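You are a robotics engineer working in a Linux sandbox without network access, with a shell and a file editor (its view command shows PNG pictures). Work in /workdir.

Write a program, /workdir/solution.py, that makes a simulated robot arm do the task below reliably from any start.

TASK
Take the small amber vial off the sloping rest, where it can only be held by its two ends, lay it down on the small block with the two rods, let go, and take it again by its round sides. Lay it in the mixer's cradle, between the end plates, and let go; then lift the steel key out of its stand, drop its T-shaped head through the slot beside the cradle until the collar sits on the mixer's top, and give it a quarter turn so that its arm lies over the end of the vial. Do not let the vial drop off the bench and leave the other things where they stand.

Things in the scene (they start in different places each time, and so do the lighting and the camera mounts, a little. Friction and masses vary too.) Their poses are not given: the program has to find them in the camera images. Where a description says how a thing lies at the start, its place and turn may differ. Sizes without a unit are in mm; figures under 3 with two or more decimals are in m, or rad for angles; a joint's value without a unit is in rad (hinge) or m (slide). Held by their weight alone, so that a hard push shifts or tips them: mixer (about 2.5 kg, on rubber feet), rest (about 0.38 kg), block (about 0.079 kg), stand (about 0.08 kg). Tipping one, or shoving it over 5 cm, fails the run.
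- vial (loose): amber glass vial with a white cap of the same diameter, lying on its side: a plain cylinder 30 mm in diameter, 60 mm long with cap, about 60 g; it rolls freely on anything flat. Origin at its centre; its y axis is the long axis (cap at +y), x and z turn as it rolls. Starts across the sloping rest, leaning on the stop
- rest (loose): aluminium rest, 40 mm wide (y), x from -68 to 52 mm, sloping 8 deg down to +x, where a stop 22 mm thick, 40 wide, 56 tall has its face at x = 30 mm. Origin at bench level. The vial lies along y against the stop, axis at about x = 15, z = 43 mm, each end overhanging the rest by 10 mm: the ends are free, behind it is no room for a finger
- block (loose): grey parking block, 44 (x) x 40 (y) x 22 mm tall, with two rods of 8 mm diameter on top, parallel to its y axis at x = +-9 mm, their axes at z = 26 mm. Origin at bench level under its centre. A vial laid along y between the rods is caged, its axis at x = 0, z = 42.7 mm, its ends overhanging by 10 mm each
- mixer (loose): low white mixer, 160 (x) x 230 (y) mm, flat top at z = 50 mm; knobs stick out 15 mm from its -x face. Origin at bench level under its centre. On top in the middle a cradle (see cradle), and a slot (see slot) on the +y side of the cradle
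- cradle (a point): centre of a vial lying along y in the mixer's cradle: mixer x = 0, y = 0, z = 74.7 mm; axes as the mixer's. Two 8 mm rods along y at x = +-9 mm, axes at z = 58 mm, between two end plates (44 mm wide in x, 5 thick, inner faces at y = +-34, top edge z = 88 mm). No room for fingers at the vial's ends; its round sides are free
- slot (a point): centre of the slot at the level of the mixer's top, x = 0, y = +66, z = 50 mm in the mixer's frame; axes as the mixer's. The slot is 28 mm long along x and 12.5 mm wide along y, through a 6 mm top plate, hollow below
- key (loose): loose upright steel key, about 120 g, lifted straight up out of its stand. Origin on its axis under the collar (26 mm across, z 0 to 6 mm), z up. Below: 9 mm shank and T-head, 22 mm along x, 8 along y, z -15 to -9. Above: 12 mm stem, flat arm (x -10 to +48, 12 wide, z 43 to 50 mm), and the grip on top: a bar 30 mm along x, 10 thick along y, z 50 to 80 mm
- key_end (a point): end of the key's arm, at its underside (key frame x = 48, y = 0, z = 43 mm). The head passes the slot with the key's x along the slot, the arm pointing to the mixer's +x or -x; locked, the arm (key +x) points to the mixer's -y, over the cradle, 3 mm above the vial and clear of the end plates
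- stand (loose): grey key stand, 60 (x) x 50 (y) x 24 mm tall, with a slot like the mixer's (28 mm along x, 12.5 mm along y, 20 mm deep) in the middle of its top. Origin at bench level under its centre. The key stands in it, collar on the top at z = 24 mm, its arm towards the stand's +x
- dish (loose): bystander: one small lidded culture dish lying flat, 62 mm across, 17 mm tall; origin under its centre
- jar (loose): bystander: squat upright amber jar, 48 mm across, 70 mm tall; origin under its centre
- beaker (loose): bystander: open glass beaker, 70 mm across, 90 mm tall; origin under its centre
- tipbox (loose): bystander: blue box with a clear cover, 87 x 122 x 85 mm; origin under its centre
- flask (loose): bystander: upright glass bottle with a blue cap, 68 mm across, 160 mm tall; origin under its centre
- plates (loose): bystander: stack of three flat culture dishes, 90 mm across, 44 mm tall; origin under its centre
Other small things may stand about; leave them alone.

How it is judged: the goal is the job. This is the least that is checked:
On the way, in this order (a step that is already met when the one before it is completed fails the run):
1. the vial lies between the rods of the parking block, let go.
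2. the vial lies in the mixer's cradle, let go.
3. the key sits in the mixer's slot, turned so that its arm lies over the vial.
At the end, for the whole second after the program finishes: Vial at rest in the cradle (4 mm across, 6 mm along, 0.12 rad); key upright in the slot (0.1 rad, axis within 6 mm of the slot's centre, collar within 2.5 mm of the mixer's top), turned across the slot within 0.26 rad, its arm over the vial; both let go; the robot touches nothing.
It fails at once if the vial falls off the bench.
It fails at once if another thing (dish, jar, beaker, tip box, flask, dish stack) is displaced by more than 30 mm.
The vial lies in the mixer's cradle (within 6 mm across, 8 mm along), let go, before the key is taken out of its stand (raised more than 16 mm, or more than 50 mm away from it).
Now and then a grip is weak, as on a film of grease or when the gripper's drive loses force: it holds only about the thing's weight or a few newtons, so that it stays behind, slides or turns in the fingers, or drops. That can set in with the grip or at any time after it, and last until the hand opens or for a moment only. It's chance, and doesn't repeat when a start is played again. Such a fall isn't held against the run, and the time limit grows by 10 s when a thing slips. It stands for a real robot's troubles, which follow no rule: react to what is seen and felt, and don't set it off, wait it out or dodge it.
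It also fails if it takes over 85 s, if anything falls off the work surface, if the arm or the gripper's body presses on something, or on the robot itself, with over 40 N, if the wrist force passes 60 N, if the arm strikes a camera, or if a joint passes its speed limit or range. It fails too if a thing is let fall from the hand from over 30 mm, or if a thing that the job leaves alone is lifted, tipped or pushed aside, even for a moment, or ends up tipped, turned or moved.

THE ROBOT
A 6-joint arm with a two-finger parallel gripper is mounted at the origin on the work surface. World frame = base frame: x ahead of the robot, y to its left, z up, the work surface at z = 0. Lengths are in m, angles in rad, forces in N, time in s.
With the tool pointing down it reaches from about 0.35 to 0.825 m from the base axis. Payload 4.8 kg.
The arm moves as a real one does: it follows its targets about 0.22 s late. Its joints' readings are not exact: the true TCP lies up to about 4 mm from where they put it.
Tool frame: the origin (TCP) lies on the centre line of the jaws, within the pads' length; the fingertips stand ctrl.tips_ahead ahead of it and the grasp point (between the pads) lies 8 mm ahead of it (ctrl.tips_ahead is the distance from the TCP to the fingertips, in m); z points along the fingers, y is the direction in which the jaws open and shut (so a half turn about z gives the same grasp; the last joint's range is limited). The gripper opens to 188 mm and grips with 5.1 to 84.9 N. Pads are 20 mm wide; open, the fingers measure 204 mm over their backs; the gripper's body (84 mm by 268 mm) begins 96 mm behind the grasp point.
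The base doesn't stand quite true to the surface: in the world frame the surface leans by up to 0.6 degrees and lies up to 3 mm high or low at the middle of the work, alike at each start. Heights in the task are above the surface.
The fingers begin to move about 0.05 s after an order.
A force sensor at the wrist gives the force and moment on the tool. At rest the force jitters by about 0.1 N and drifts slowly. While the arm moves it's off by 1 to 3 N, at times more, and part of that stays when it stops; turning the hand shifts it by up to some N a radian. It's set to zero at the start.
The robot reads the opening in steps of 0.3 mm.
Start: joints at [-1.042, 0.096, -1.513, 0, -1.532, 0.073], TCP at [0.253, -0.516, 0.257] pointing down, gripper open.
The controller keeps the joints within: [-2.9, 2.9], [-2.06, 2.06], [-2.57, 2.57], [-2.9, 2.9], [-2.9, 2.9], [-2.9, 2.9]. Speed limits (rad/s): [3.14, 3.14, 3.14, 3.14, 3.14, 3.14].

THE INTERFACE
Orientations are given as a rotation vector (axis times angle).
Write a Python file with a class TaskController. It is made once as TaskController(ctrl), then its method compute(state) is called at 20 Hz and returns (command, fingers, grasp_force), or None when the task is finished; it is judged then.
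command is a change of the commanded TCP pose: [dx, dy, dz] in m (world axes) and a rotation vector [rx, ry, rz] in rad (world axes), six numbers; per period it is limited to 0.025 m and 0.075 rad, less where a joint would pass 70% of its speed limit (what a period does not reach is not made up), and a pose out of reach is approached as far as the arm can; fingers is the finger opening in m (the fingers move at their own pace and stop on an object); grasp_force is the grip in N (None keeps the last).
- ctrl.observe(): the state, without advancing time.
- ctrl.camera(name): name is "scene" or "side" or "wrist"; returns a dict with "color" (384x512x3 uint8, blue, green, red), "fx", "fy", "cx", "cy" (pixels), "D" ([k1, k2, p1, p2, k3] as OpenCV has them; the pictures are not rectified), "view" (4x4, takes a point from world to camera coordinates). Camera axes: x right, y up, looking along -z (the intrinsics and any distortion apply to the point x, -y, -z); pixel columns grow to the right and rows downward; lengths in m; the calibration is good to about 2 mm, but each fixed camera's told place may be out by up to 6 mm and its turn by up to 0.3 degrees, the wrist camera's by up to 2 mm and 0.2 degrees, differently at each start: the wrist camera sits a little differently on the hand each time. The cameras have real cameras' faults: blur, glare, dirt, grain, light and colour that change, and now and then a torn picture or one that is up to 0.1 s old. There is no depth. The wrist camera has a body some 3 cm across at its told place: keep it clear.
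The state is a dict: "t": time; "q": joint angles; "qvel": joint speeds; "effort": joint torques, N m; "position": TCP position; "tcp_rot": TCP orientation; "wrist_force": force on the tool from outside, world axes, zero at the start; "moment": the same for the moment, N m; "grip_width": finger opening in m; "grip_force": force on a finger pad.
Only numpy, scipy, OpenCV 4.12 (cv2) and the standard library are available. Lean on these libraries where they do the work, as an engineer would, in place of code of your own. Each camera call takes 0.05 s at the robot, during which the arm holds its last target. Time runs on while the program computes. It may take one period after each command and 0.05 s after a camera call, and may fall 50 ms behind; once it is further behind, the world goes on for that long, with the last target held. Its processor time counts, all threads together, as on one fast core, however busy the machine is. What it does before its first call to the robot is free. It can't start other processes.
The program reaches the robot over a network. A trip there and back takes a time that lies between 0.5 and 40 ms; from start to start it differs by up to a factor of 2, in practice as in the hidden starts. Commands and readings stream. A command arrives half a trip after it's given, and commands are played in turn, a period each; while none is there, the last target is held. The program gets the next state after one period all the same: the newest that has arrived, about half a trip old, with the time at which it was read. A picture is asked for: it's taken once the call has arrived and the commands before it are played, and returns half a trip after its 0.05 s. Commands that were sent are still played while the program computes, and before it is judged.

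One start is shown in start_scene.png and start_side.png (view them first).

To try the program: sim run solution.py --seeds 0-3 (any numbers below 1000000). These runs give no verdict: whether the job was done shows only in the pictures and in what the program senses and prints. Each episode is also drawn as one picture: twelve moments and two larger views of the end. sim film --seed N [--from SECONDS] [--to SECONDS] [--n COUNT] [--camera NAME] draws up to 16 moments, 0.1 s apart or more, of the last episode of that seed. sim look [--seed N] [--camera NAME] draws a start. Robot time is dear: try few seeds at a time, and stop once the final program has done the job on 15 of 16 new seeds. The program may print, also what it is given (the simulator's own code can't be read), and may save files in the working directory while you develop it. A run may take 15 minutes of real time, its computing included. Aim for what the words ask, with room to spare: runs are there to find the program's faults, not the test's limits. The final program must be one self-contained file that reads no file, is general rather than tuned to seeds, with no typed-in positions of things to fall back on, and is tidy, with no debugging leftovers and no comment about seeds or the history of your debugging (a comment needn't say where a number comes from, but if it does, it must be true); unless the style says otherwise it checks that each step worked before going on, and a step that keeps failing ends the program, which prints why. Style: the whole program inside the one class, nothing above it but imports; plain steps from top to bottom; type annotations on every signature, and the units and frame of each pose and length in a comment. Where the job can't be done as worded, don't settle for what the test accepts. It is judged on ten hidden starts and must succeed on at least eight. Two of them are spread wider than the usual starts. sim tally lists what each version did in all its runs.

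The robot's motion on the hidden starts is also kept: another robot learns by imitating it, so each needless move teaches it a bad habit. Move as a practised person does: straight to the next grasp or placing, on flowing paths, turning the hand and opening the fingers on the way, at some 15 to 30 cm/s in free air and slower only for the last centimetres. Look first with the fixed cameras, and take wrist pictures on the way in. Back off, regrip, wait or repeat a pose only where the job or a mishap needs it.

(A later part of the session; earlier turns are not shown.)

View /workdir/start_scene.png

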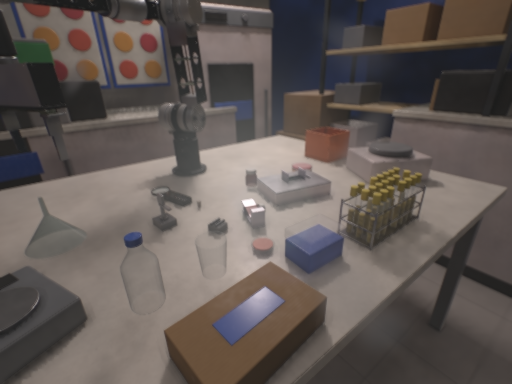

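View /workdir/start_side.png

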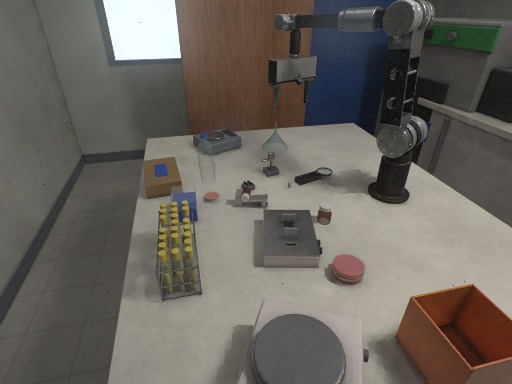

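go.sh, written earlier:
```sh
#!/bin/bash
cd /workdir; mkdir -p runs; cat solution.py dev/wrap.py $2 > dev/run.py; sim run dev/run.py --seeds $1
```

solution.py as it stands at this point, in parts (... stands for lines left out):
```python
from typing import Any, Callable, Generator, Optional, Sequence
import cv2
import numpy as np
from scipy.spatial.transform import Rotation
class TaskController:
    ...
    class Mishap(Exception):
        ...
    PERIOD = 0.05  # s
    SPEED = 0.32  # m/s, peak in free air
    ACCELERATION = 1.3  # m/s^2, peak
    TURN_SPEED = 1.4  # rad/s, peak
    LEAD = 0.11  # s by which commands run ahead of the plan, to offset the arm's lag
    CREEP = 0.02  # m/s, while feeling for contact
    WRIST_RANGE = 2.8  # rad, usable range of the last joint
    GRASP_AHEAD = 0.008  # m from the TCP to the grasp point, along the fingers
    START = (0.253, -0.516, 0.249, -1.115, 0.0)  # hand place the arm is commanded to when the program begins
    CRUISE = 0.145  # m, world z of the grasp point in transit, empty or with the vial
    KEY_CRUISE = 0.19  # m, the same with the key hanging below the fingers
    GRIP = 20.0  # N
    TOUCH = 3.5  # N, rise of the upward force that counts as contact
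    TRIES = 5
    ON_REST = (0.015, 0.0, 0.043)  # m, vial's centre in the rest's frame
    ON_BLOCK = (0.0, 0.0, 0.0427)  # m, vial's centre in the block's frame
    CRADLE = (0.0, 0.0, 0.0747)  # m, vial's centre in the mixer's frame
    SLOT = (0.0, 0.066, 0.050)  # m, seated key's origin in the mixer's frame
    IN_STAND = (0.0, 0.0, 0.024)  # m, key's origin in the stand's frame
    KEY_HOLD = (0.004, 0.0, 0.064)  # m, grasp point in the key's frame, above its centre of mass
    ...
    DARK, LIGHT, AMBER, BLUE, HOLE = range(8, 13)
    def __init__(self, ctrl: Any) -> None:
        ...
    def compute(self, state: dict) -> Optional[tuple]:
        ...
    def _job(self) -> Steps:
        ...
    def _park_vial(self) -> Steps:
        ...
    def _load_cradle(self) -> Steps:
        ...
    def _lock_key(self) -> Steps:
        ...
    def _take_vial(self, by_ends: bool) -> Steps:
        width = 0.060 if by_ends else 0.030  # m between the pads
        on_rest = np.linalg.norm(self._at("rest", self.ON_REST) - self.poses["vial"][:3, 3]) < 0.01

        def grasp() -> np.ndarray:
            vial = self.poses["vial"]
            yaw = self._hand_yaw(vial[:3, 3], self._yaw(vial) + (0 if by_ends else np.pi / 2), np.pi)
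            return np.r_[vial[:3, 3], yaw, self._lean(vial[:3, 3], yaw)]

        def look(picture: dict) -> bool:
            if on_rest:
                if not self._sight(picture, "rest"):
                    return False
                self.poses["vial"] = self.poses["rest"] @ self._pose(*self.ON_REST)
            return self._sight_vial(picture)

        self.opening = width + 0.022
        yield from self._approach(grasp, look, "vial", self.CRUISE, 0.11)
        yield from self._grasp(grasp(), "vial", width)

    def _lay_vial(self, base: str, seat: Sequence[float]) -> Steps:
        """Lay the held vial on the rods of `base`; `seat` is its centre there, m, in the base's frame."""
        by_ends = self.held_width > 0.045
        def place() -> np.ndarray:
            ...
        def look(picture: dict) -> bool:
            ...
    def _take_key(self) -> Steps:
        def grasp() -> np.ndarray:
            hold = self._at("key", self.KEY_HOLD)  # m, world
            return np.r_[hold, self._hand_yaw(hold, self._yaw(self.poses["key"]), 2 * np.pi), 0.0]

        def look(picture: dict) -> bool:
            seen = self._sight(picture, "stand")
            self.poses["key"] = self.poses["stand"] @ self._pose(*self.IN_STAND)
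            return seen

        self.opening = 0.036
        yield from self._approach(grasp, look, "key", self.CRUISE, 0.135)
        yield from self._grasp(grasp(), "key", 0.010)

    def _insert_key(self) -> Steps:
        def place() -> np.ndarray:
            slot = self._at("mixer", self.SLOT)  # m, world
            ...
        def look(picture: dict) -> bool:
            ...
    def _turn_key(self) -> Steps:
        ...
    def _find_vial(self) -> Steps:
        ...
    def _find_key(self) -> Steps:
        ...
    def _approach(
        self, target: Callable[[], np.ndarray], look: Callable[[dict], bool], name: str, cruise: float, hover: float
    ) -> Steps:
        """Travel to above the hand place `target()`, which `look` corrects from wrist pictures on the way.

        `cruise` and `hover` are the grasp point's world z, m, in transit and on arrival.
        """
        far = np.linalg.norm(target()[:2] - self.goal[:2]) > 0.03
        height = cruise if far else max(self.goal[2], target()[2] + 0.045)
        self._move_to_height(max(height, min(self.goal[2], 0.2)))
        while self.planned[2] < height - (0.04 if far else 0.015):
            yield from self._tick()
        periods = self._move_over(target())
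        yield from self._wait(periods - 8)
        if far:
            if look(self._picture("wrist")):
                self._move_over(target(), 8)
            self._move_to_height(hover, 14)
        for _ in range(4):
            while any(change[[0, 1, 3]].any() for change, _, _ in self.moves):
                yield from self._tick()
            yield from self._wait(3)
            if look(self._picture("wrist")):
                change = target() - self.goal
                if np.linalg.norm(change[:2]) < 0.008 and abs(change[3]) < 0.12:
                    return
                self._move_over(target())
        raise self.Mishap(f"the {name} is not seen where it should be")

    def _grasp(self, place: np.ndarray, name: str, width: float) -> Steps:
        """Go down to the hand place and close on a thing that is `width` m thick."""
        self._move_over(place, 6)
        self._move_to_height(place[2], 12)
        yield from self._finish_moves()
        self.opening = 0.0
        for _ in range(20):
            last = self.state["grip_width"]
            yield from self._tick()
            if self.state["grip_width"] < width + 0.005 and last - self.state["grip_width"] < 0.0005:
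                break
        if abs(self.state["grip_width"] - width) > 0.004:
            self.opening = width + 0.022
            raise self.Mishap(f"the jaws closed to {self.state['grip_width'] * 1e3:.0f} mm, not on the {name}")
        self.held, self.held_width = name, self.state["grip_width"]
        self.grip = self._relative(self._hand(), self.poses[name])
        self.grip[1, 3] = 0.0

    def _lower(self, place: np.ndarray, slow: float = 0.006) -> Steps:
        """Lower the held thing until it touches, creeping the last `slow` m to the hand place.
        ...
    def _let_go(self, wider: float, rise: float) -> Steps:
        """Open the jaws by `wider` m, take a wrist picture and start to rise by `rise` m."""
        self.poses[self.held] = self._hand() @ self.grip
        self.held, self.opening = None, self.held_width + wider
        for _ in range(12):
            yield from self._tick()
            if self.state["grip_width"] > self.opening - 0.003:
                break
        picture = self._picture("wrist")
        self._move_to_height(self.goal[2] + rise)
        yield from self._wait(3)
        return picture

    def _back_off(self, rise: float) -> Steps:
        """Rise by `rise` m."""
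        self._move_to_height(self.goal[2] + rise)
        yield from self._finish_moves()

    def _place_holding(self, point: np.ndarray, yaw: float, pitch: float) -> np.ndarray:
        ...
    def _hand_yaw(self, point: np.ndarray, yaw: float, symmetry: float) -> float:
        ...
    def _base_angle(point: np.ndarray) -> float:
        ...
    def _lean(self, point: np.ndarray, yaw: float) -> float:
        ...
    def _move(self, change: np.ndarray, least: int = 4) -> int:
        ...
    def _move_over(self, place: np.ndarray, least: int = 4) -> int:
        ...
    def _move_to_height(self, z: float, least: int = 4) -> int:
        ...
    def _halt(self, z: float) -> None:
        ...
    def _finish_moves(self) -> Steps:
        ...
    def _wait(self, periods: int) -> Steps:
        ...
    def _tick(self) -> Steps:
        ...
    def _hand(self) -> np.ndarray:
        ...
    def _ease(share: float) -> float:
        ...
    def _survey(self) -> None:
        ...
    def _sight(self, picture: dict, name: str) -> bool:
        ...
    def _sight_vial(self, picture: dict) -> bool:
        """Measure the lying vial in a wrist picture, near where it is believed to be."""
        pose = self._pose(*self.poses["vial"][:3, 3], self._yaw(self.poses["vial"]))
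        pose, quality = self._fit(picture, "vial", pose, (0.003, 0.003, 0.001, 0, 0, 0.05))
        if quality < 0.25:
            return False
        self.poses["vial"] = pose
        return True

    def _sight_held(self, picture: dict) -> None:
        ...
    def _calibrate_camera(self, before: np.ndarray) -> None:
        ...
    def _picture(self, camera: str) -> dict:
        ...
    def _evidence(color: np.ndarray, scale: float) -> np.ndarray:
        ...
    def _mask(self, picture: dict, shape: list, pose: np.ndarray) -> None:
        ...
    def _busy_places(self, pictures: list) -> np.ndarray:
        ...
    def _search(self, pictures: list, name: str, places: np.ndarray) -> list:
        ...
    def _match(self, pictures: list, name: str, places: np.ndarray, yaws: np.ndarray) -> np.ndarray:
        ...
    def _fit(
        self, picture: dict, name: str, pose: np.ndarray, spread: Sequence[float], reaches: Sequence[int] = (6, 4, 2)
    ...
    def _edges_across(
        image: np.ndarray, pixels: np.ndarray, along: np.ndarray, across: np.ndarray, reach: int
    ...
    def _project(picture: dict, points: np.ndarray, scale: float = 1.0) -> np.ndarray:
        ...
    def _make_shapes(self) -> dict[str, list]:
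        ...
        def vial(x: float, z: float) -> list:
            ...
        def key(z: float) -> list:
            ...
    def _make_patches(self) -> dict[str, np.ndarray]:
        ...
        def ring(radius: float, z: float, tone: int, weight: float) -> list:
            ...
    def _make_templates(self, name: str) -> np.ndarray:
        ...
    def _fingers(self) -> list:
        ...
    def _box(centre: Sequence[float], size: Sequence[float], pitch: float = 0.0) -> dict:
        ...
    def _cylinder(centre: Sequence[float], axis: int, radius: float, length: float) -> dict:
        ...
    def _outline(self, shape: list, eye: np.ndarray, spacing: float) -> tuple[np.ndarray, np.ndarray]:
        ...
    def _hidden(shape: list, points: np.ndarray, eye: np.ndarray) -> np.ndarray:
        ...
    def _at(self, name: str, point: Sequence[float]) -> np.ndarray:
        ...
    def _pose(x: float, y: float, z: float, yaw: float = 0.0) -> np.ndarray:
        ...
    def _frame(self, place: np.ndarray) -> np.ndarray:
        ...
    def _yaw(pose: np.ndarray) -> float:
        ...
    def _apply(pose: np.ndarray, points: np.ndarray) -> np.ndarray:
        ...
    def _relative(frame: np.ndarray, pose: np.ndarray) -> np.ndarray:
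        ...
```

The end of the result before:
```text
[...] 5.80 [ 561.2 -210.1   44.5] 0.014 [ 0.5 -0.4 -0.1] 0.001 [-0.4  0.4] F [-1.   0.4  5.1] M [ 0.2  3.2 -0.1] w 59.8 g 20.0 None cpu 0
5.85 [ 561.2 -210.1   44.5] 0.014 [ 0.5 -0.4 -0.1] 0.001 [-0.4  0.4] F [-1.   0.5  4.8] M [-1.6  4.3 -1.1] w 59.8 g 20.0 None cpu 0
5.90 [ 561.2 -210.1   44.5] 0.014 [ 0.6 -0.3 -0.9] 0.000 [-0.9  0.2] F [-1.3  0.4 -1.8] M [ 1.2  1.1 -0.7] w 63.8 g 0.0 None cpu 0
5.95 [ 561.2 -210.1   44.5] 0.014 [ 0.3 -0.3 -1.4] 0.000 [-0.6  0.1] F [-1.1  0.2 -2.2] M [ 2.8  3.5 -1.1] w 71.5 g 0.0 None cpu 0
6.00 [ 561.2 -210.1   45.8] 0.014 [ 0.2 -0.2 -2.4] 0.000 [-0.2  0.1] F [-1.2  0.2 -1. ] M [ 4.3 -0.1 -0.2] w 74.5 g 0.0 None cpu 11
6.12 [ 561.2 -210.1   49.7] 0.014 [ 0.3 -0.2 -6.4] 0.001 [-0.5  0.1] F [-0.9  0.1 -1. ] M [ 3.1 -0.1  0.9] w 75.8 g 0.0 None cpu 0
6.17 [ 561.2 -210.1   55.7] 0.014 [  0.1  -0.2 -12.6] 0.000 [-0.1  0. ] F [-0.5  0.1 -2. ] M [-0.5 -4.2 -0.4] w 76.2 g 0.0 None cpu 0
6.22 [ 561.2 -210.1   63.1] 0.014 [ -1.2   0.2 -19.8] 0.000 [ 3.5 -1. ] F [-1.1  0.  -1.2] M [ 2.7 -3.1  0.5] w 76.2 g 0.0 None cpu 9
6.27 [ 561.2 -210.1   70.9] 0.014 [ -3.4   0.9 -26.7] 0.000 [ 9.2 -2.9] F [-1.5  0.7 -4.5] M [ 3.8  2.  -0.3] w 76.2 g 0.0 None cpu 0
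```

```bash
cd /workdir; python3 - <<'E'
s=open('solution.py').read()
def rep(a,b):
    global s
    assert a in s,a
    s=s.replace(a,b)
rep('''        self.opening = width + 0.022
        yield from self._approach(grasp, look, "vial", self.CRUISE, 0.11)''','''        yield from self._approach(grasp, look, "vial", self.CRUISE, 0.11, width + 0.022)''')
rep('''        self.opening = 0.036
        yield from self._approach(grasp, look, "key", self.CRUISE, 0.135)''','''        yield from self._approach(grasp, look, "key", self.CRUISE, 0.135, 0.036)''')
rep("cruise: float, hover: float\n","cruise: float, hover: float, opening: float = 0.0\n")
rep('''        periods = self._move_over(target())
        yield from self._wait(periods - 8)
''','''        periods = self._move_over(target())
        yield from self._wait(6)
        self.opening = opening
        yield from self._wait(periods - 12)
''')
rep('''        self.grip[1, 3] = 0.0
''','''        self.grip[1, 3] = 0.0
        self._move_to_height(place[2] + 0.025, 14)
        yield from self._wait(7 if name == "vial" else 11)
''')
rep('''        self._move_to_height(self.goal[2] + rise)
        yield from self._wait(3)
        return picture''','''        self._move_to_height(self.goal[2] + rise, 14)
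        yield from self._wait(4)
        return picture''')
rep("""(0.003, 0.003, 0.001, 0, 0, 0.05))
        if quality < 0.25""","""(0.003, 0.003, 0.001, 0, 0, 0.05))
        if quality < 0.4""")
open('solution.py','w').write(s)
E
dev/go.sh 3-3; python3 dev/an.py 2
```

View /workdir/pics/a.png

```text
seed 3: ran (29.82 s, 0.76 s of it while the program computed)
  peaks (forces smoothed over 0.04 s; joint_speed as a share of its limit): {'wrist_N': 8.22, 'joint_speed': 0.44}
  printed:
    16.6 s, trying to lock the key: the key is not seen where it should be
    18.2 s, trying to lock the key: the key is not seen where it should be
    20.1 s, trying to lock the key: the key is not seen where it should be
    camera error [-0.744  1.441] [0.601 2.212 0.777]
    26.7 s, trying to lock the key: the key stopped 14 mm above its seat
    camera error [0.027 0.198] [0.217 0.18  0.03 ]
    28.5 s, trying to lock the key: the key stopped 13 mm above its seat
    Stopped: could not lock the key in 5 tries.
    saved run 2
seed 3 drawn, picture: /workdir/pics/film_28_3.png
1 run
2 2.19 rest  q 0.59 [ 488.3 -333.2   -1. ] [-16.6   0.    0. ] moved [ 5.8 -0.2 -1. ] hand [ 468.2 -364.4  198.7]
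2 2.19 vial  q 0.70 [ 502.1 -337.3   41.9] [-17.1   0.    0. ] moved [-0.6  0.2 -0.2] hand [ 468.2 -364.4  198.7]
3 2.81 rest  q 0.57 [ 487.8 -333.9   -2.4] [-17.6   0.    0. ] moved [ 2.5 -0.8 -1.5] hand [ 504.4 -337.3  137.8]
3 2.81 vial  q 0.60 [ 501.5 -338.2   40.8] [-16.8   0.    0. ] moved [-0.7  0.3  0.2] hand [ 504.4 -337.3  137.8]
4 4.83 vial (held) q 0.36 [-2.2  0.8 -0.4] [0.3 0.  0. ] moved [-1.5  1.2 -0.1] hand [ 519.6 -305.2  145.3]
4 4.83 block  q 0.51 [ 562.2 -206.5   -0. ] [-179.    0.    0.] moved [ 0.2  3.  -0. ] hand [ 519.6 -305.2  145.3]
5 5.43 vial (held) q 0.39 [-2.1  0.8 -0.5] [0.2 0.  0. ] moved [ 0.1 -0.1 -0.1] hand [ 566.  -207.7  135.8]
5 5.43 block  q 0.54 [ 561.9 -209.4   -0. ] [-179.    0.    0.] moved [-0.4  0.2 -0. ] hand [ 566.  -207.7  135.8]
6 6.60 vial  q 0.65 [ 564.2 -209.4   44. ] [0.9 0.  0. ] moved [ 2.4  0.2 -0.5] hand [ 564.  -210.5   42.8]
7 9.07 vial  q 0.68 [ 562.3 -211.5   43.4] [1.2 0.  0. ] moved [-1.9 -2.1 -0.6] hand [ 564.7 -210.7   90.5]
8 12.22 vial (held) q 0.72 [ 1.4  1.6 -0.9] [-90.    0.1   0. ] moved [-1.7  0.9 -0.2] hand [550.9 129.7 147.1]
8 12.22 mixer  q 0.63 [548.3 168.6  -0.4] [ 2.5 -0.  -0.1] moved [-0.2  0.6 -0.4] hand [550.9 129.7 147.1]
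9 12.84 vial (held) q 0.74 [ 1.4  1.5 -1.5] [-89.9   0.1   0. ] moved [ 0.1 -0.  -0.6] hand [551.2 168.6 132.8]
9 12.84 mixer  q 0.64 [548.8 167.6  -0.4] [ 2.6 -0.  -0.1] moved [ 0.5 -1.   0.1] hand [551.2 168.6 132.8]
10 13.85 vial  q 0.53 [548.7 166.7  76.5] [2.7 0.  0. ] moved [-0.  -0.7 -0.8] hand [549.5 165.6  77.5]
11 15.37 stand  q 0.29 [ 455.9 -100.6   -1. ] [27.3  0.   0. ] moved [ 0.9 -2.1 -1. ] hand [486.5 -39.6 148.6]
12 15.98 stand  q 0.21 [ 449.6 -117.2    0.2] [27.  0.  0.] moved [-0.3 -1.6  1.2] hand [ 458.8 -100.9  139.1]
13 16.19 stand  q 0.22 [ 449.4 -117.7   -0.3] [27.7  0.   0. ] moved [-0.6 -2.   0.8] hand [ 459.3 -100.6  137. ]
14 16.41 stand  q 0.15 [ 457.8 -113.7   -1.3] [-139.4    0.     0. ] moved [ 1.9  1.9 -0.3] hand [ 459.6 -100.   136.6]
15 16.62 stand  q 0.23 [ 456.5 -114.4   -1.6] [28.2  0.   0. ] moved [ 0.5  1.2 -0.6] hand [459.5 -99.1 135.5]
16 17.59 stand  q 0.24 [ 448.8 -117.8    0.2] [27.8  0.   0. ] moved [1.8 0.8 1.2] hand [459.5 -99.  184.9]
17 17.81 stand  q 0.25 [ 448.7 -117.9    0.2] [28.1  0.   0. ] moved [1.8 0.7 1.2] hand [459.5 -99.  185.2]
18 18.02 stand  q 0.25 [ 449.1 -117.7   -0.7] [27.8  0.   0. ] moved [2.1 0.9 0.4] hand [459.5 -99.  185.2]
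19 18.23 stand  q 0.25 [ 448.9 -117.7   -0.2] [27.9  0.   0. ] moved [2.  0.9 0.8] hand [459.5 -99.  185.3]
20 19.20 stand  q 0.27 [ 447.3 -118.    -0.2] [27.9  0.   0. ] moved [0.4 0.6 0.8] hand [459.6 -99.  235.6]
21 19.71 stand  q 0.24 [ 443.3 -117.1    0.7] [24.7  0.   0. ] moved [-1.   0.9  0.9] hand [ 450.4 -116.4  236.4]
22 19.93 stand  q 0.20 [ 447.5 -114.5    0. ] [1.7 0.  0. ] moved [0.2 0.5 0.2] hand [ 449.5 -116.6  235.6]
23 20.13 stand  q 0.19 [ 447.1 -115.7   -0.2] [5.6 0.  0. ] moved [-0.2  2.4 -0. ] hand [ 450.3 -116.7  235.4]
24 21.10 stand  q 0.30 [ 444.3 -116.8   -0.8] [25.6  0.   0. ] moved [-0.  -1.8 -0.6] hand [ 450.7 -116.8  285.4]
25 24.82 key (held) q 0.20 [ -3.7   0.4 -65.9] [ 0.  -0.  -0.1] moved [-0.1  0.4 -0. ] hand [538.3 192.5 193.6]
25 24.82 mixer  q 0.42 [549.3 170.    0.4] [ 2.6 -0.  -0. ] moved [-2.4 -0.6  0.8] hand [538.3 192.5 193.6]
26 25.43 key (held) q 0.32 [ -1.6   0.1 -66.2] [ 0.4 -0.  -0.1] moved [ 2.1 -0.3 -0.2] hand [551.5 237.4 171.5]
26 25.43 mixer  q 0.58 [549.2 169.7   0.5] [ 2.4  0.  -0.2] moved [-0.2 -0.3  0.1] hand [551.5 237.4 171.5]
27 27.19 key (held) q 0.28 [  0.4   0.3 -66.5] [ 0.3 -0.  -0.1] moved [ 2.   0.3 -0.3] hand [548.1 235.7 161.2]
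27 27.19 mixer  q 0.56 [549.3 169.9   0.6] [ 2.4 -0.  -0.2] moved [0.2 0.2 0. ] hand [548.1 235.7 161.2]
```

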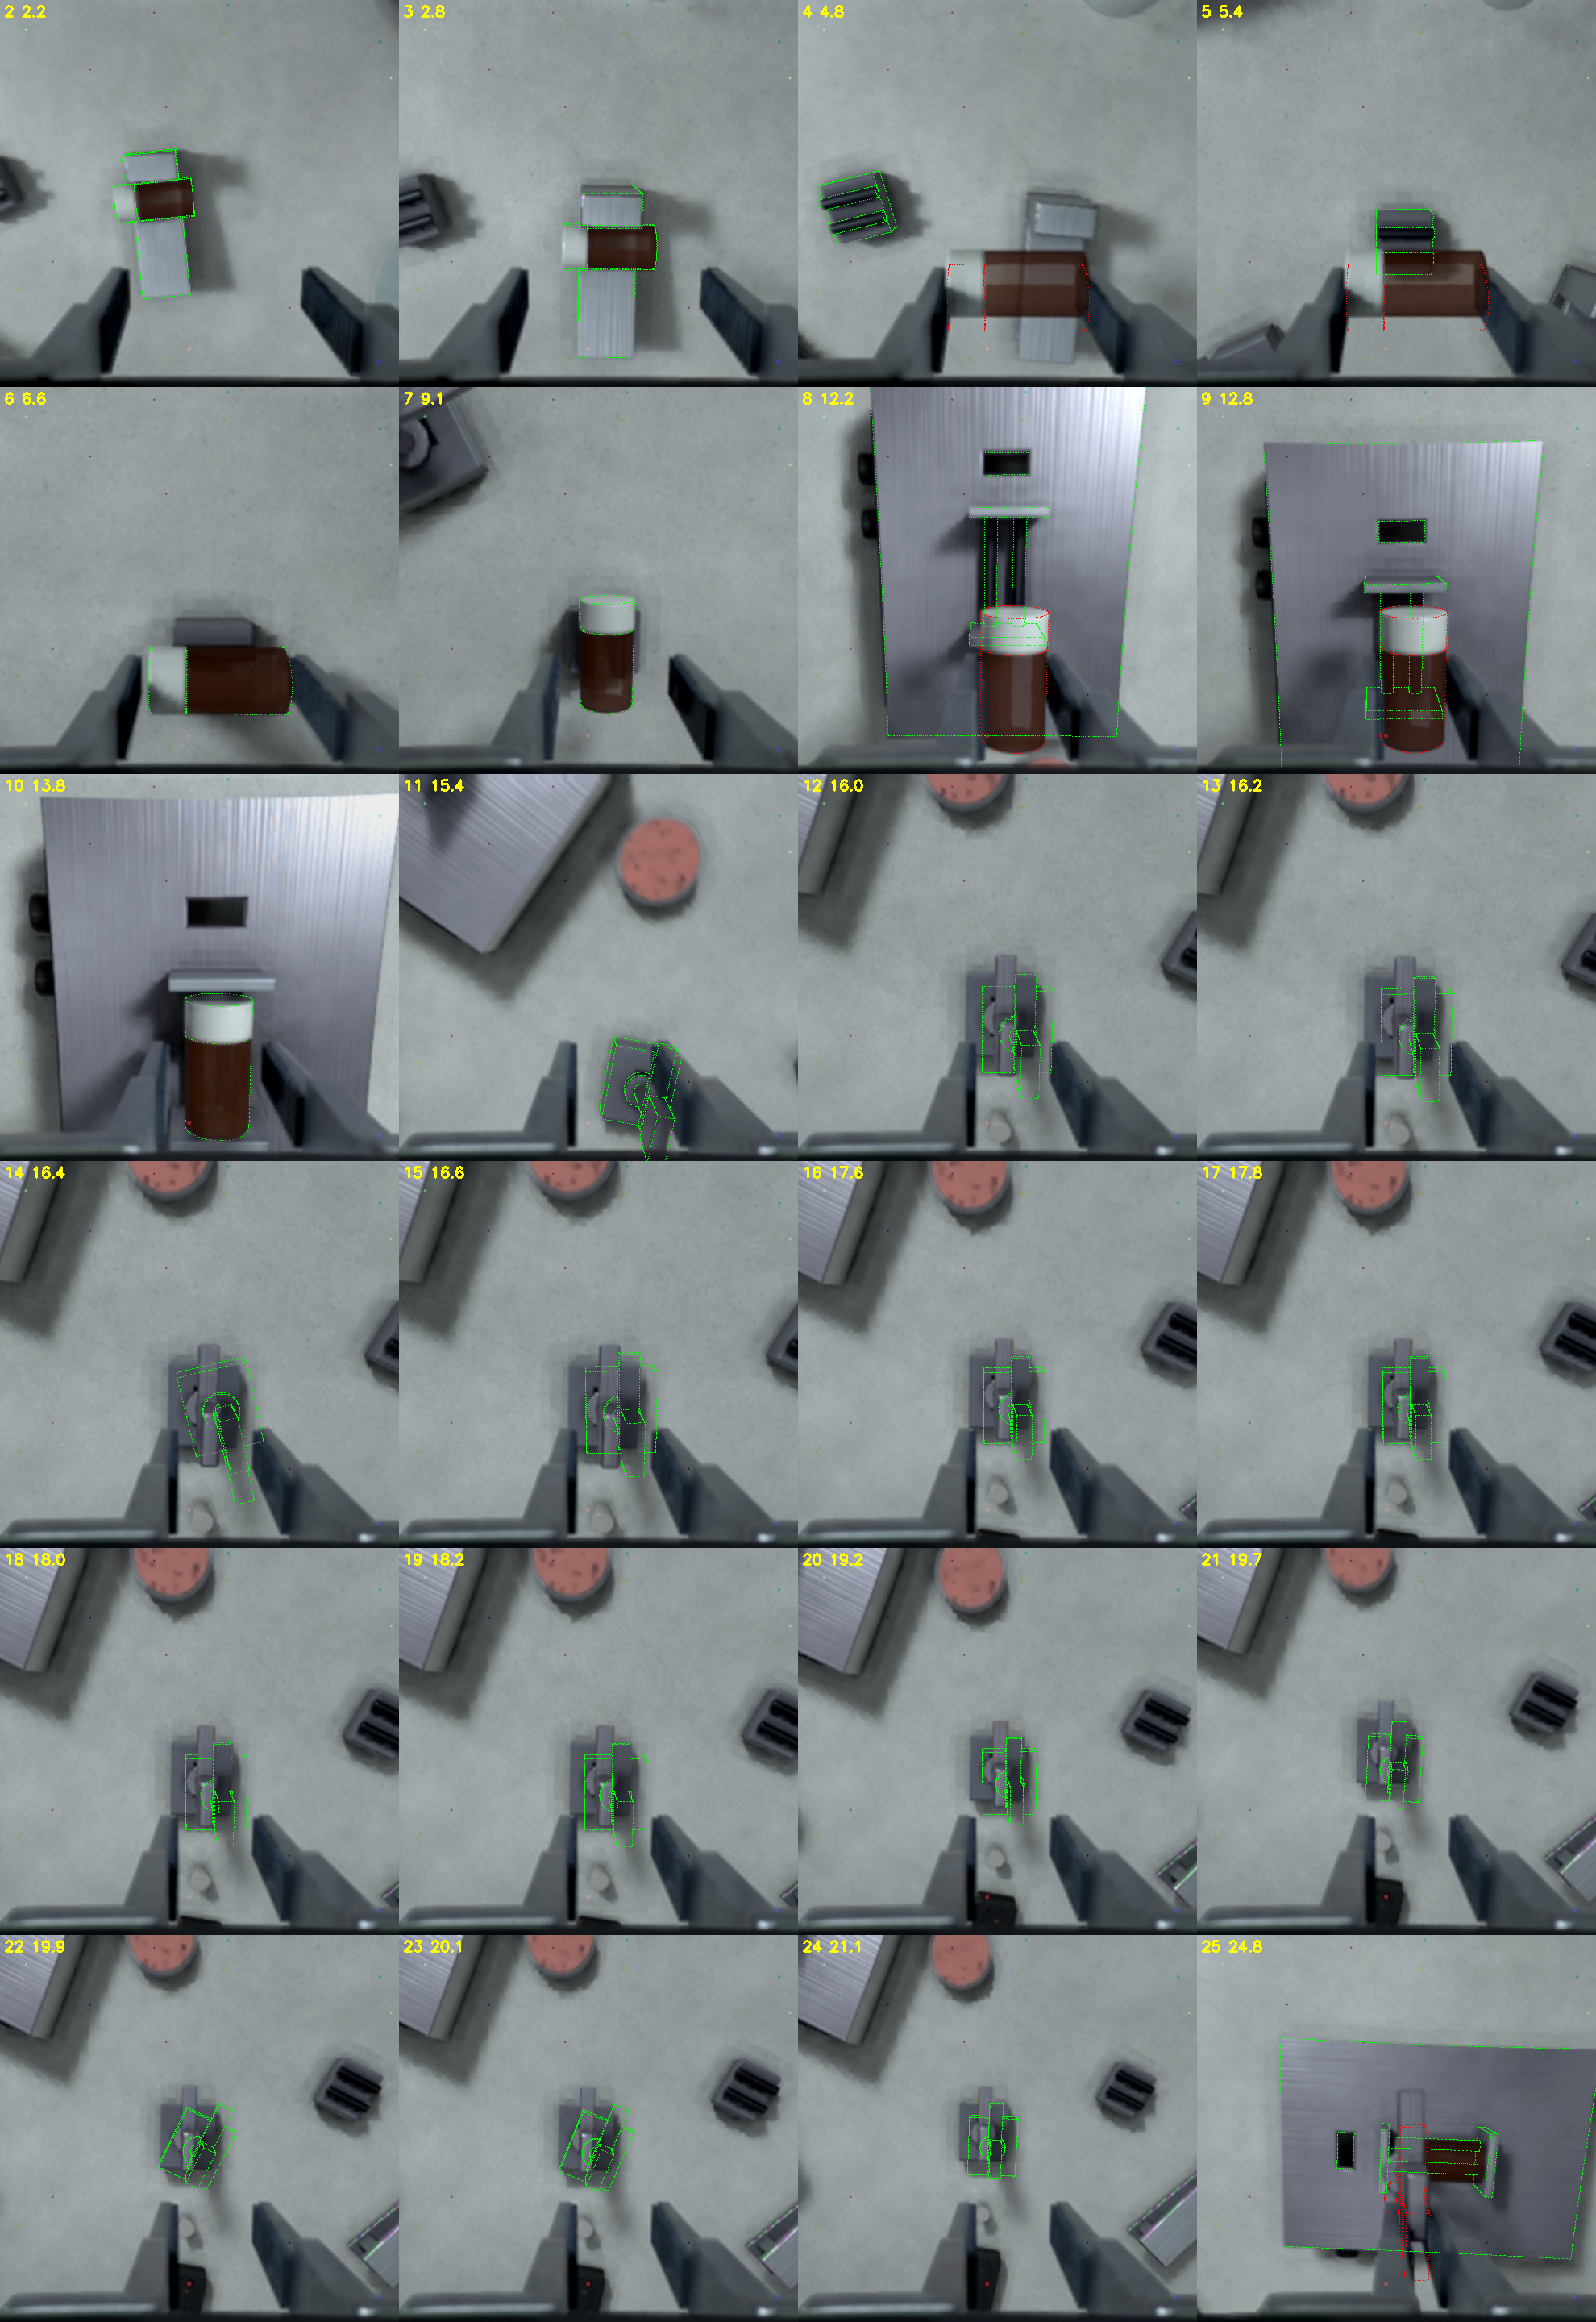

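```bash
cd /workdir; python3 dev/an.py 2 3.3 4.6;  python3 dev/an.py 2 6.1 6.7; cat > dev/t1.py <<'E'
import sys;sys.path.insert(0,'.')
import pickle,numpy as np,cv2
from solution import TaskController as T
np.set_printoptions(precision=2,suppress=True,linewidth=200)
v=T(None);d=pickle.load(open('runs/2.pkl','rb'))
base=v.patches['stand'].copy()
for p in d['P'][11:25]:
  o=''
  for sc,w in ((.5,1),(.5,0),(1,0)):
    p['scale']=sc;p['maps']=v._evidence(p['color'],sc);p['maps'][:,int(305*sc):]=0
    for s,ps in p['screens']: v._mask(p,s,ps)
    v.patches['stand']=base*[1,1,1,1,w]
    v.poses['stand']=v._pose(.456,-.099,0,.42)
    got=[]
    of=v._fit
    def f(*a): r=of(*a);got.append(r);return r
    v._fit=f;v._sight(p,'stand');del v._fit
    o+=f" | {v.score:.2f} {got[0][0][:3,3]*1e3} {v._yaw(got[0][0]):.2f} q{got[0][1]:.2f}"
  print(p['id'],o)
p=d['P'][12];m=v._evidence(p['color'],1)
cv2.imwrite('pics/b.png',cv2.resize(np.hstack([cv2.convertScaleAbs(p['color'],alpha=1.7)[120:280,200:360],np.dstack([(m[:8].max(0).clip(0,1)*255).astype('u1')]*3)[120:280,200:360],cv2.convertScaleAbs(d['P'][26]['color'],alpha=1.7)[130:290,200:360]]),None,fx=4,fy=4,interpolation=cv2.INTER_CUBIC))
E
python3 dev/t1.py
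```

View /workdir/pics/b.png

```text
3.33 [ 501.5 -338.2   45.4] -0.294 [ 1.2  0.4 22.6] 0.002 [-0.   0.2] F [-0.5 -0.1 -1.7] M [ 1.7 -0.   0.3] w 82.2 g 0.0 None cpu 0
3.38 [ 501.5 -338.2   42. ] -0.294 [ 0.9  0.4 17.8] 0.001 [ 0.5 -0.1] F [-0.7  0.  -2.1] M [1.1 0.  0. ] w 82.2 g 0.0 None cpu 0
3.42 [ 501.5 -338.2   40.8] -0.294 [ 0.6  0.3 11.7] 0.001 [ 1.  -0.4] F [-1.1  0.5 -2.6] M [ 2.2 -0.3 -0.4] w 82.2 g 0.0 None cpu 0
3.48 [ 501.5 -338.2   40.8] -0.294 [0.2 0.3 5.9] 0.001 [ 1.4 -0.7] F [-0.5  0.7 -2.7] M [-0.1  0.1  0.8] w 82.2 g 0.0 None cpu 0
3.52 [ 501.5 -338.2   40.8] -0.294 [0.  0.3 2.2] 0.001 [ 1.6 -0.8] F [-0.9  0.3 -3.1] M [2.  2.1 0.4] w 82.2 g 0.0 None cpu 0
3.58 [ 501.5 -338.2   40.8] -0.294 [-0.   0.1  0.5] 0.000 [ 1.4 -0.6] F [-1.1  0.3 -2.4] M [3.4 1.2 0.7] w 78.2 g 0.0 None cpu 0
3.62 [ 501.5 -338.2   40.8] -0.294 [ 0.1 -0.2  0.2] 0.000 [ 0.6 -0.2] F [-0.8  0.2 -2.1] M [3.1 1.6 0.2] w 68.8 g 0.0 None cpu 0
3.67 [ 501.5 -338.2   40.8] -0.294 [ 0.4 -0.4  0.3] -0.000 [-0.2  0.2] F [-0.4  0.5 -2. ] M [ 2.4 -0.6 -0.9] w 60.1 g 19.9 None cpu 0
3.73 [ 501.5 -338.2   41.1] -0.294 [ 0.4 -0.4 -0. ] -0.000 [-0.2  0.3] F [-0.7  0.6 -1.1] M [ 5.2 -3.8  0.4] w 60.1 g 19.9 vial cpu 1
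3.77 [ 501.5 -338.2   42. ] -0.294 [ 0.4 -0.4 -1. ] -0.000 [-0.2  0.3] F [-0.6  0.4 -1.4] M [ 4.9 -5.3 -1. ] w 60.1 g 19.9 vial cpu 0
3.83 [ 501.5 -338.2   43.5] -0.294 [ 0.4 -0.4 -2.4] -0.000 [-0.3  0.3] F [-0.7  0.3 -1.5] M [ 6.2 -2.  -0.1] w 60.1 g 19.9 vial cpu 0
3.88 [ 501.5 -338.2   45.5] -0.294 [ 0.3 -0.5 -4.4] -0.000 [-0.1  0.3] F [-0.7  0.1 -1.4] M [ 3.7 -1.9 -0.4] w 60.1 g 4.7 vial cpu 0
3.92 [ 501.5 -338.2   47.9] -0.294 [ 0.3 -0.5 -6.8] -0.000 [-0.2  0.3] F [-0.4  0.4 -1.5] M [ 0.7 -3.5 -0.5] w 60.1 g 2.1 vial cpu 0
3.98 [ 501.5 -338.2   50.5] -0.294 [-0.4 -0.1 -9.5] -0.000 [ 1.7 -0.8] F [-0.5 -0.3 -1.2] M [-3.8 -4.7 -0.9] w 60.1 g 1.9 vial cpu 1
4.03 [ 501.5 -338.2   53.3] -0.294 [ -1.7   0.6 -12.1] -0.000 [ 5.  -2.7] F [-0.4 -0.3 -2.7] M [-2.2 -3.5  0.4] w 60.1 g 1.9 vial cpu 0
4.08 [ 501.5 -338.2   57.7] -0.294 [ -2.8   1.2 -15.2] -0.000 [ 7.4 -4.1] F [-1.5  0.2 -2.6] M [1.  5.5 0.8] w 60.1 g 1.9 vial cpu 1
4.12 [ 501.5 -338.2   65. ] -0.294 [ -3.    1.4 -19.7] -0.000 [ 7.9 -4.4] F [-0.9  0.4 -2.8] M [ 6.   3.8 -0.6] w 59.8 g 20.0 vial cpu 0
4.17 [ 501.5 -338.2   74.7] -0.294 [ -3.    1.4 -25.8] -0.000 [ 8.  -4.5] F [-0.7  0.5 -3.4] M [ 3.9  5.5 -0.4] w 59.8 g 20.0 vial cpu 0
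4.22 [ 501.5 -338.2   86.2] -0.294 [ -3.    1.4 -32. ] -0.000 [ 8.3 -4.7] F [-0.4  0.5 -3.9] M [ 4.7  3.5 -1.3] w 59.8 g 20.0 vial cpu 0
4.28 [ 501.5 -338.2   98.5] -0.294 [ -2.9   1.4 -36.9] -0.000 [ 8.4 -4.8] F [-0.3  0.4 -3.8] M [ 4.2  2.8 -1.3] w 59.8 g 20.0 vial cpu 0
4.33 [ 501.5 -338.2  110.7] -0.294 [ -2.1   0.9 -39.2] -0.000 [ 6.7 -3.8] F [-0.4 -0.2 -3.8] M [0.8 0.3 0.9] w 59.8 g 20.0 vial cpu 0
4.38 [ 502.2 -336.8  121.8] -0.291 [ -1.9  -1.  -39. ] -0.003 [ 4.7 -2.7] F [-0.4 -0.1 -2.8] M [-0.3 -2.7 -0.3] w 59.8 g 20.0 vial cpu 0
4.42 [ 504.2 -332.7  131.3] -0.284 [ -3.2  -5.5 -36.4] -0.010 [ 3.  -1.6] F [-0.5  0.5 -2.4] M [ 1.9 -0.3  0.4] w 59.8 g 20.0 vial cpu 0
4.47 [ 507.6 -326.2  138.7] -0.272 [ -5.8 -12.5 -31.6] -0.022 [ 1.1 -0.5] F [-0.6  0.8 -1.5] M [ 0.8 -1.7 -1.2] w 59.8 g 20.0 vial cpu 0
4.53 [ 512.  -317.4  143.4] -0.255 [ -9.8 -21.5 -24.8] -0.038 [-0.6  0.6] F [-0.3  0.1 -1.4] M [-3.  -4.4 -2.6] w 59.8 g 20.0 vial cpu 0
4.58 [ 517.5 -306.8  145. ] -0.236 [-15.2 -31.6 -16.4] -0.057 [-1.2  0.9] F [-0.8  0.5 -0.9] M [ 2.5  2.4 -1.7] w 59.8 g 20.0 vial cpu 0
6.10 [ 564.  -210.1   45.1] 0.017 [0.1 1.  5.9] 0.003 [ 2.4 -0.3] F [-0.9 -0.2 -3.9] M [ 1.   1.  -0.1] w 59.8 g 20.0 vial cpu 0
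6.15 [ 564.  -210.1   44.1] 0.017 [-0.1  0.8  3.7] 0.002 [ 2.3 -0.2] F [-1.3  0.2 -3.8] M [ 3.4  1.9 -1.2] w 59.8 g 20.0 vial cpu 0
6.20 [ 564.  -210.1   43.1] 0.017 [0.2 0.5 3.2] 0.002 [1.3 0.2] F [-1.  -0.1 -2.4] M [ 2.9  1.4 -1.7] w 59.8 g 20.0 vial cpu 0
6.25 [ 564.  -210.1   42.1] 0.017 [0.5 0.2 3.4] 0.002 [0.1 0.5] F [-1.2 -0.  -2.1] M [ 0.3 -1.6  0.8] w 59.8 g 20.0 vial cpu 0
6.30 [ 564.  -210.1   41.1] 0.017 [ 0.5 -0.   4.2] 0.001 [0.2 0.6] F [-1.2  0.1  0.6] M [4.9 4.5 0.2] w 59.8 g 20.0 vial cpu 0
6.35 [ 564.  -210.1   45.1] 0.017 [ 0.3 -0.1  0. ] 0.001 [0.8 0.5] F [-1.2  0.9  4.3] M [ 8.3  0.7 -0.3] w 59.8 g 20.0 vial cpu 0
6.40 [ 564.  -210.1   45.1] 0.017 [-0.1 -0.2 -0.1] 0.001 [2.  0.4] F [-1.1  0.5  7.9] M [ 3.3  0.5 -0.1] w 59.8 g 20.0 None cpu 0
6.45 [ 564.  -210.1   45.1] 0.017 [-0.4 -0.3 -0.2] 0.001 [2.7 0.1] F [-2.4  0.7  8.5] M [12.8 19.5  0.2] w 59.8 g 20.0 None cpu 0
6.50 [ 564.  -210.1   45.1] 0.017 [-0.1 -0.2 -1.5] 0.001 [1.5 0. ] F [-0.9  0.6 -2.2] M [ 5.  -0.8 -1.5] w 63.8 g 0.0 None cpu 0
6.55 [ 564.  -210.1   45.1] 0.017 [ 0.1 -0.4 -1.9] 0.001 [0.1 0.6] F [-1.4  0.2 -2.6] M [ 1.9  0.6 -1. ] w 71.5 g 0.0 None cpu 0
6.60 [ 564.  -210.1   45.7] 0.017 [ 0.4 -0.6 -2. ] 0.000 [-0.7  0.8] F [-0.9  0.3 -0.1] M [1.1 0.  0.3] w 74.5 g 0.0 None cpu 9
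11  | 0.58 [ 456.11 -100.58   -0.75] 0.47 q0.30 | 0.24 [ 456.11 -100.58   -0.75] 0.47 q0.30 | 0.24 [ 455.93 -100.61   -0.93] 0.48 q0.29
12  | 0.73 [ 449.53 -117.11    1.38] 0.47 q0.21 | 0.36 [ 454.41 -101.13   -0.8 ] 0.46 q0.39 | 0.33 [ 454.41 -101.13   -0.8 ] 0.46 q0.39
13  | 0.73 [ 449.43 -117.62    0.28] 0.48 q0.22 | 0.34 [ 454.55 -100.94   -0.88] 0.46 q0.40 | 0.31 [ 454.55 -100.94   -0.88] 0.46 q0.40
14  | 0.72 [ 449.4  -117.67    0.08] 0.49 q0.23 | 0.34 [ 454.52 -101.2    -1.09] 0.45 q0.41 | 0.33 [ 454.49 -101.21   -1.17] 0.45 q0.41
15  | 0.72 [ 449.77 -117.81    0.35] 0.50 q0.24 | 0.33 [ 454.39 -101.06   -1.49] 0.46 q0.43 | 0.33 [ 454.39 -101.06   -1.49] 0.46 q0.43
16  | 0.76 [ 449.14 -117.61    0.72] 0.49 q0.24 | 0.33 [ 454.11 -101.36   -0.78] 0.46 q0.40 | 0.34 [ 454.11 -101.36   -0.78] 0.46 q0.40
17  | 0.76 [ 449.06 -117.66    0.8 ] 0.49 q0.25 | 0.33 [ 454.14 -101.32   -0.69] 0.46 q0.41 | 0.34 [ 454.14 -101.32   -0.69] 0.46 q0.41
18  | 0.76 [ 449.37 -117.47    0.36] 0.49 q0.25 | 0.32 [ 454.11 -101.32   -0.74] 0.46 q0.40 | 0.34 [ 454.11 -101.32   -0.74] 0.46 q0.40
19  | 0.76 [ 449.25 -117.46    0.56] 0.48 q0.25 | 0.33 [ 454.24 -101.28   -0.47] 0.46 q0.40 | 0.34 [ 454.2  -101.29   -0.5 ] 0.46 q0.40
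20  | 0.76 [ 454.24 -114.42    0.26] 0.45 q0.21 | 0.36 [ 453.89 -101.13    0.27] 0.46 q0.40 | 0.37 [ 453.89 -101.13    0.27] 0.46 q0.40
21  | 0.75 [ 443.36 -117.03    1.15] 0.43 q0.24 | 0.35 [ 453.01 -100.99   -1.27] 0.46 q0.40 | 0.36 [ 453.01 -100.99   -1.27] 0.46 q0.40
22  | 0.74 [ 444.66 -117.32    0.6 ] 0.24 q0.20 | 0.34 [ 453.52 -101.06   -0.67] 0.46 q0.42 | 0.37 [ 453.52 -101.06   -0.67] 0.46 q0.42
23  | 0.74 [ 453.26 -100.94   -1.22] 0.46 q0.44 | 0.35 [ 453.26 -100.94   -1.22] 0.46 q0.44 | 0.40 [ 453.26 -100.94   -1.22] 0.46 q0.44
24  | 0.77 [ 444.31 -116.74   -0.76] 0.44 q0.30 | 0.33 [ 452.87 -101.3    -1.  ] 0.46 q0.45 | 0.40 [ 452.87 -101.3    -1.01] 0.46 q0.45
```

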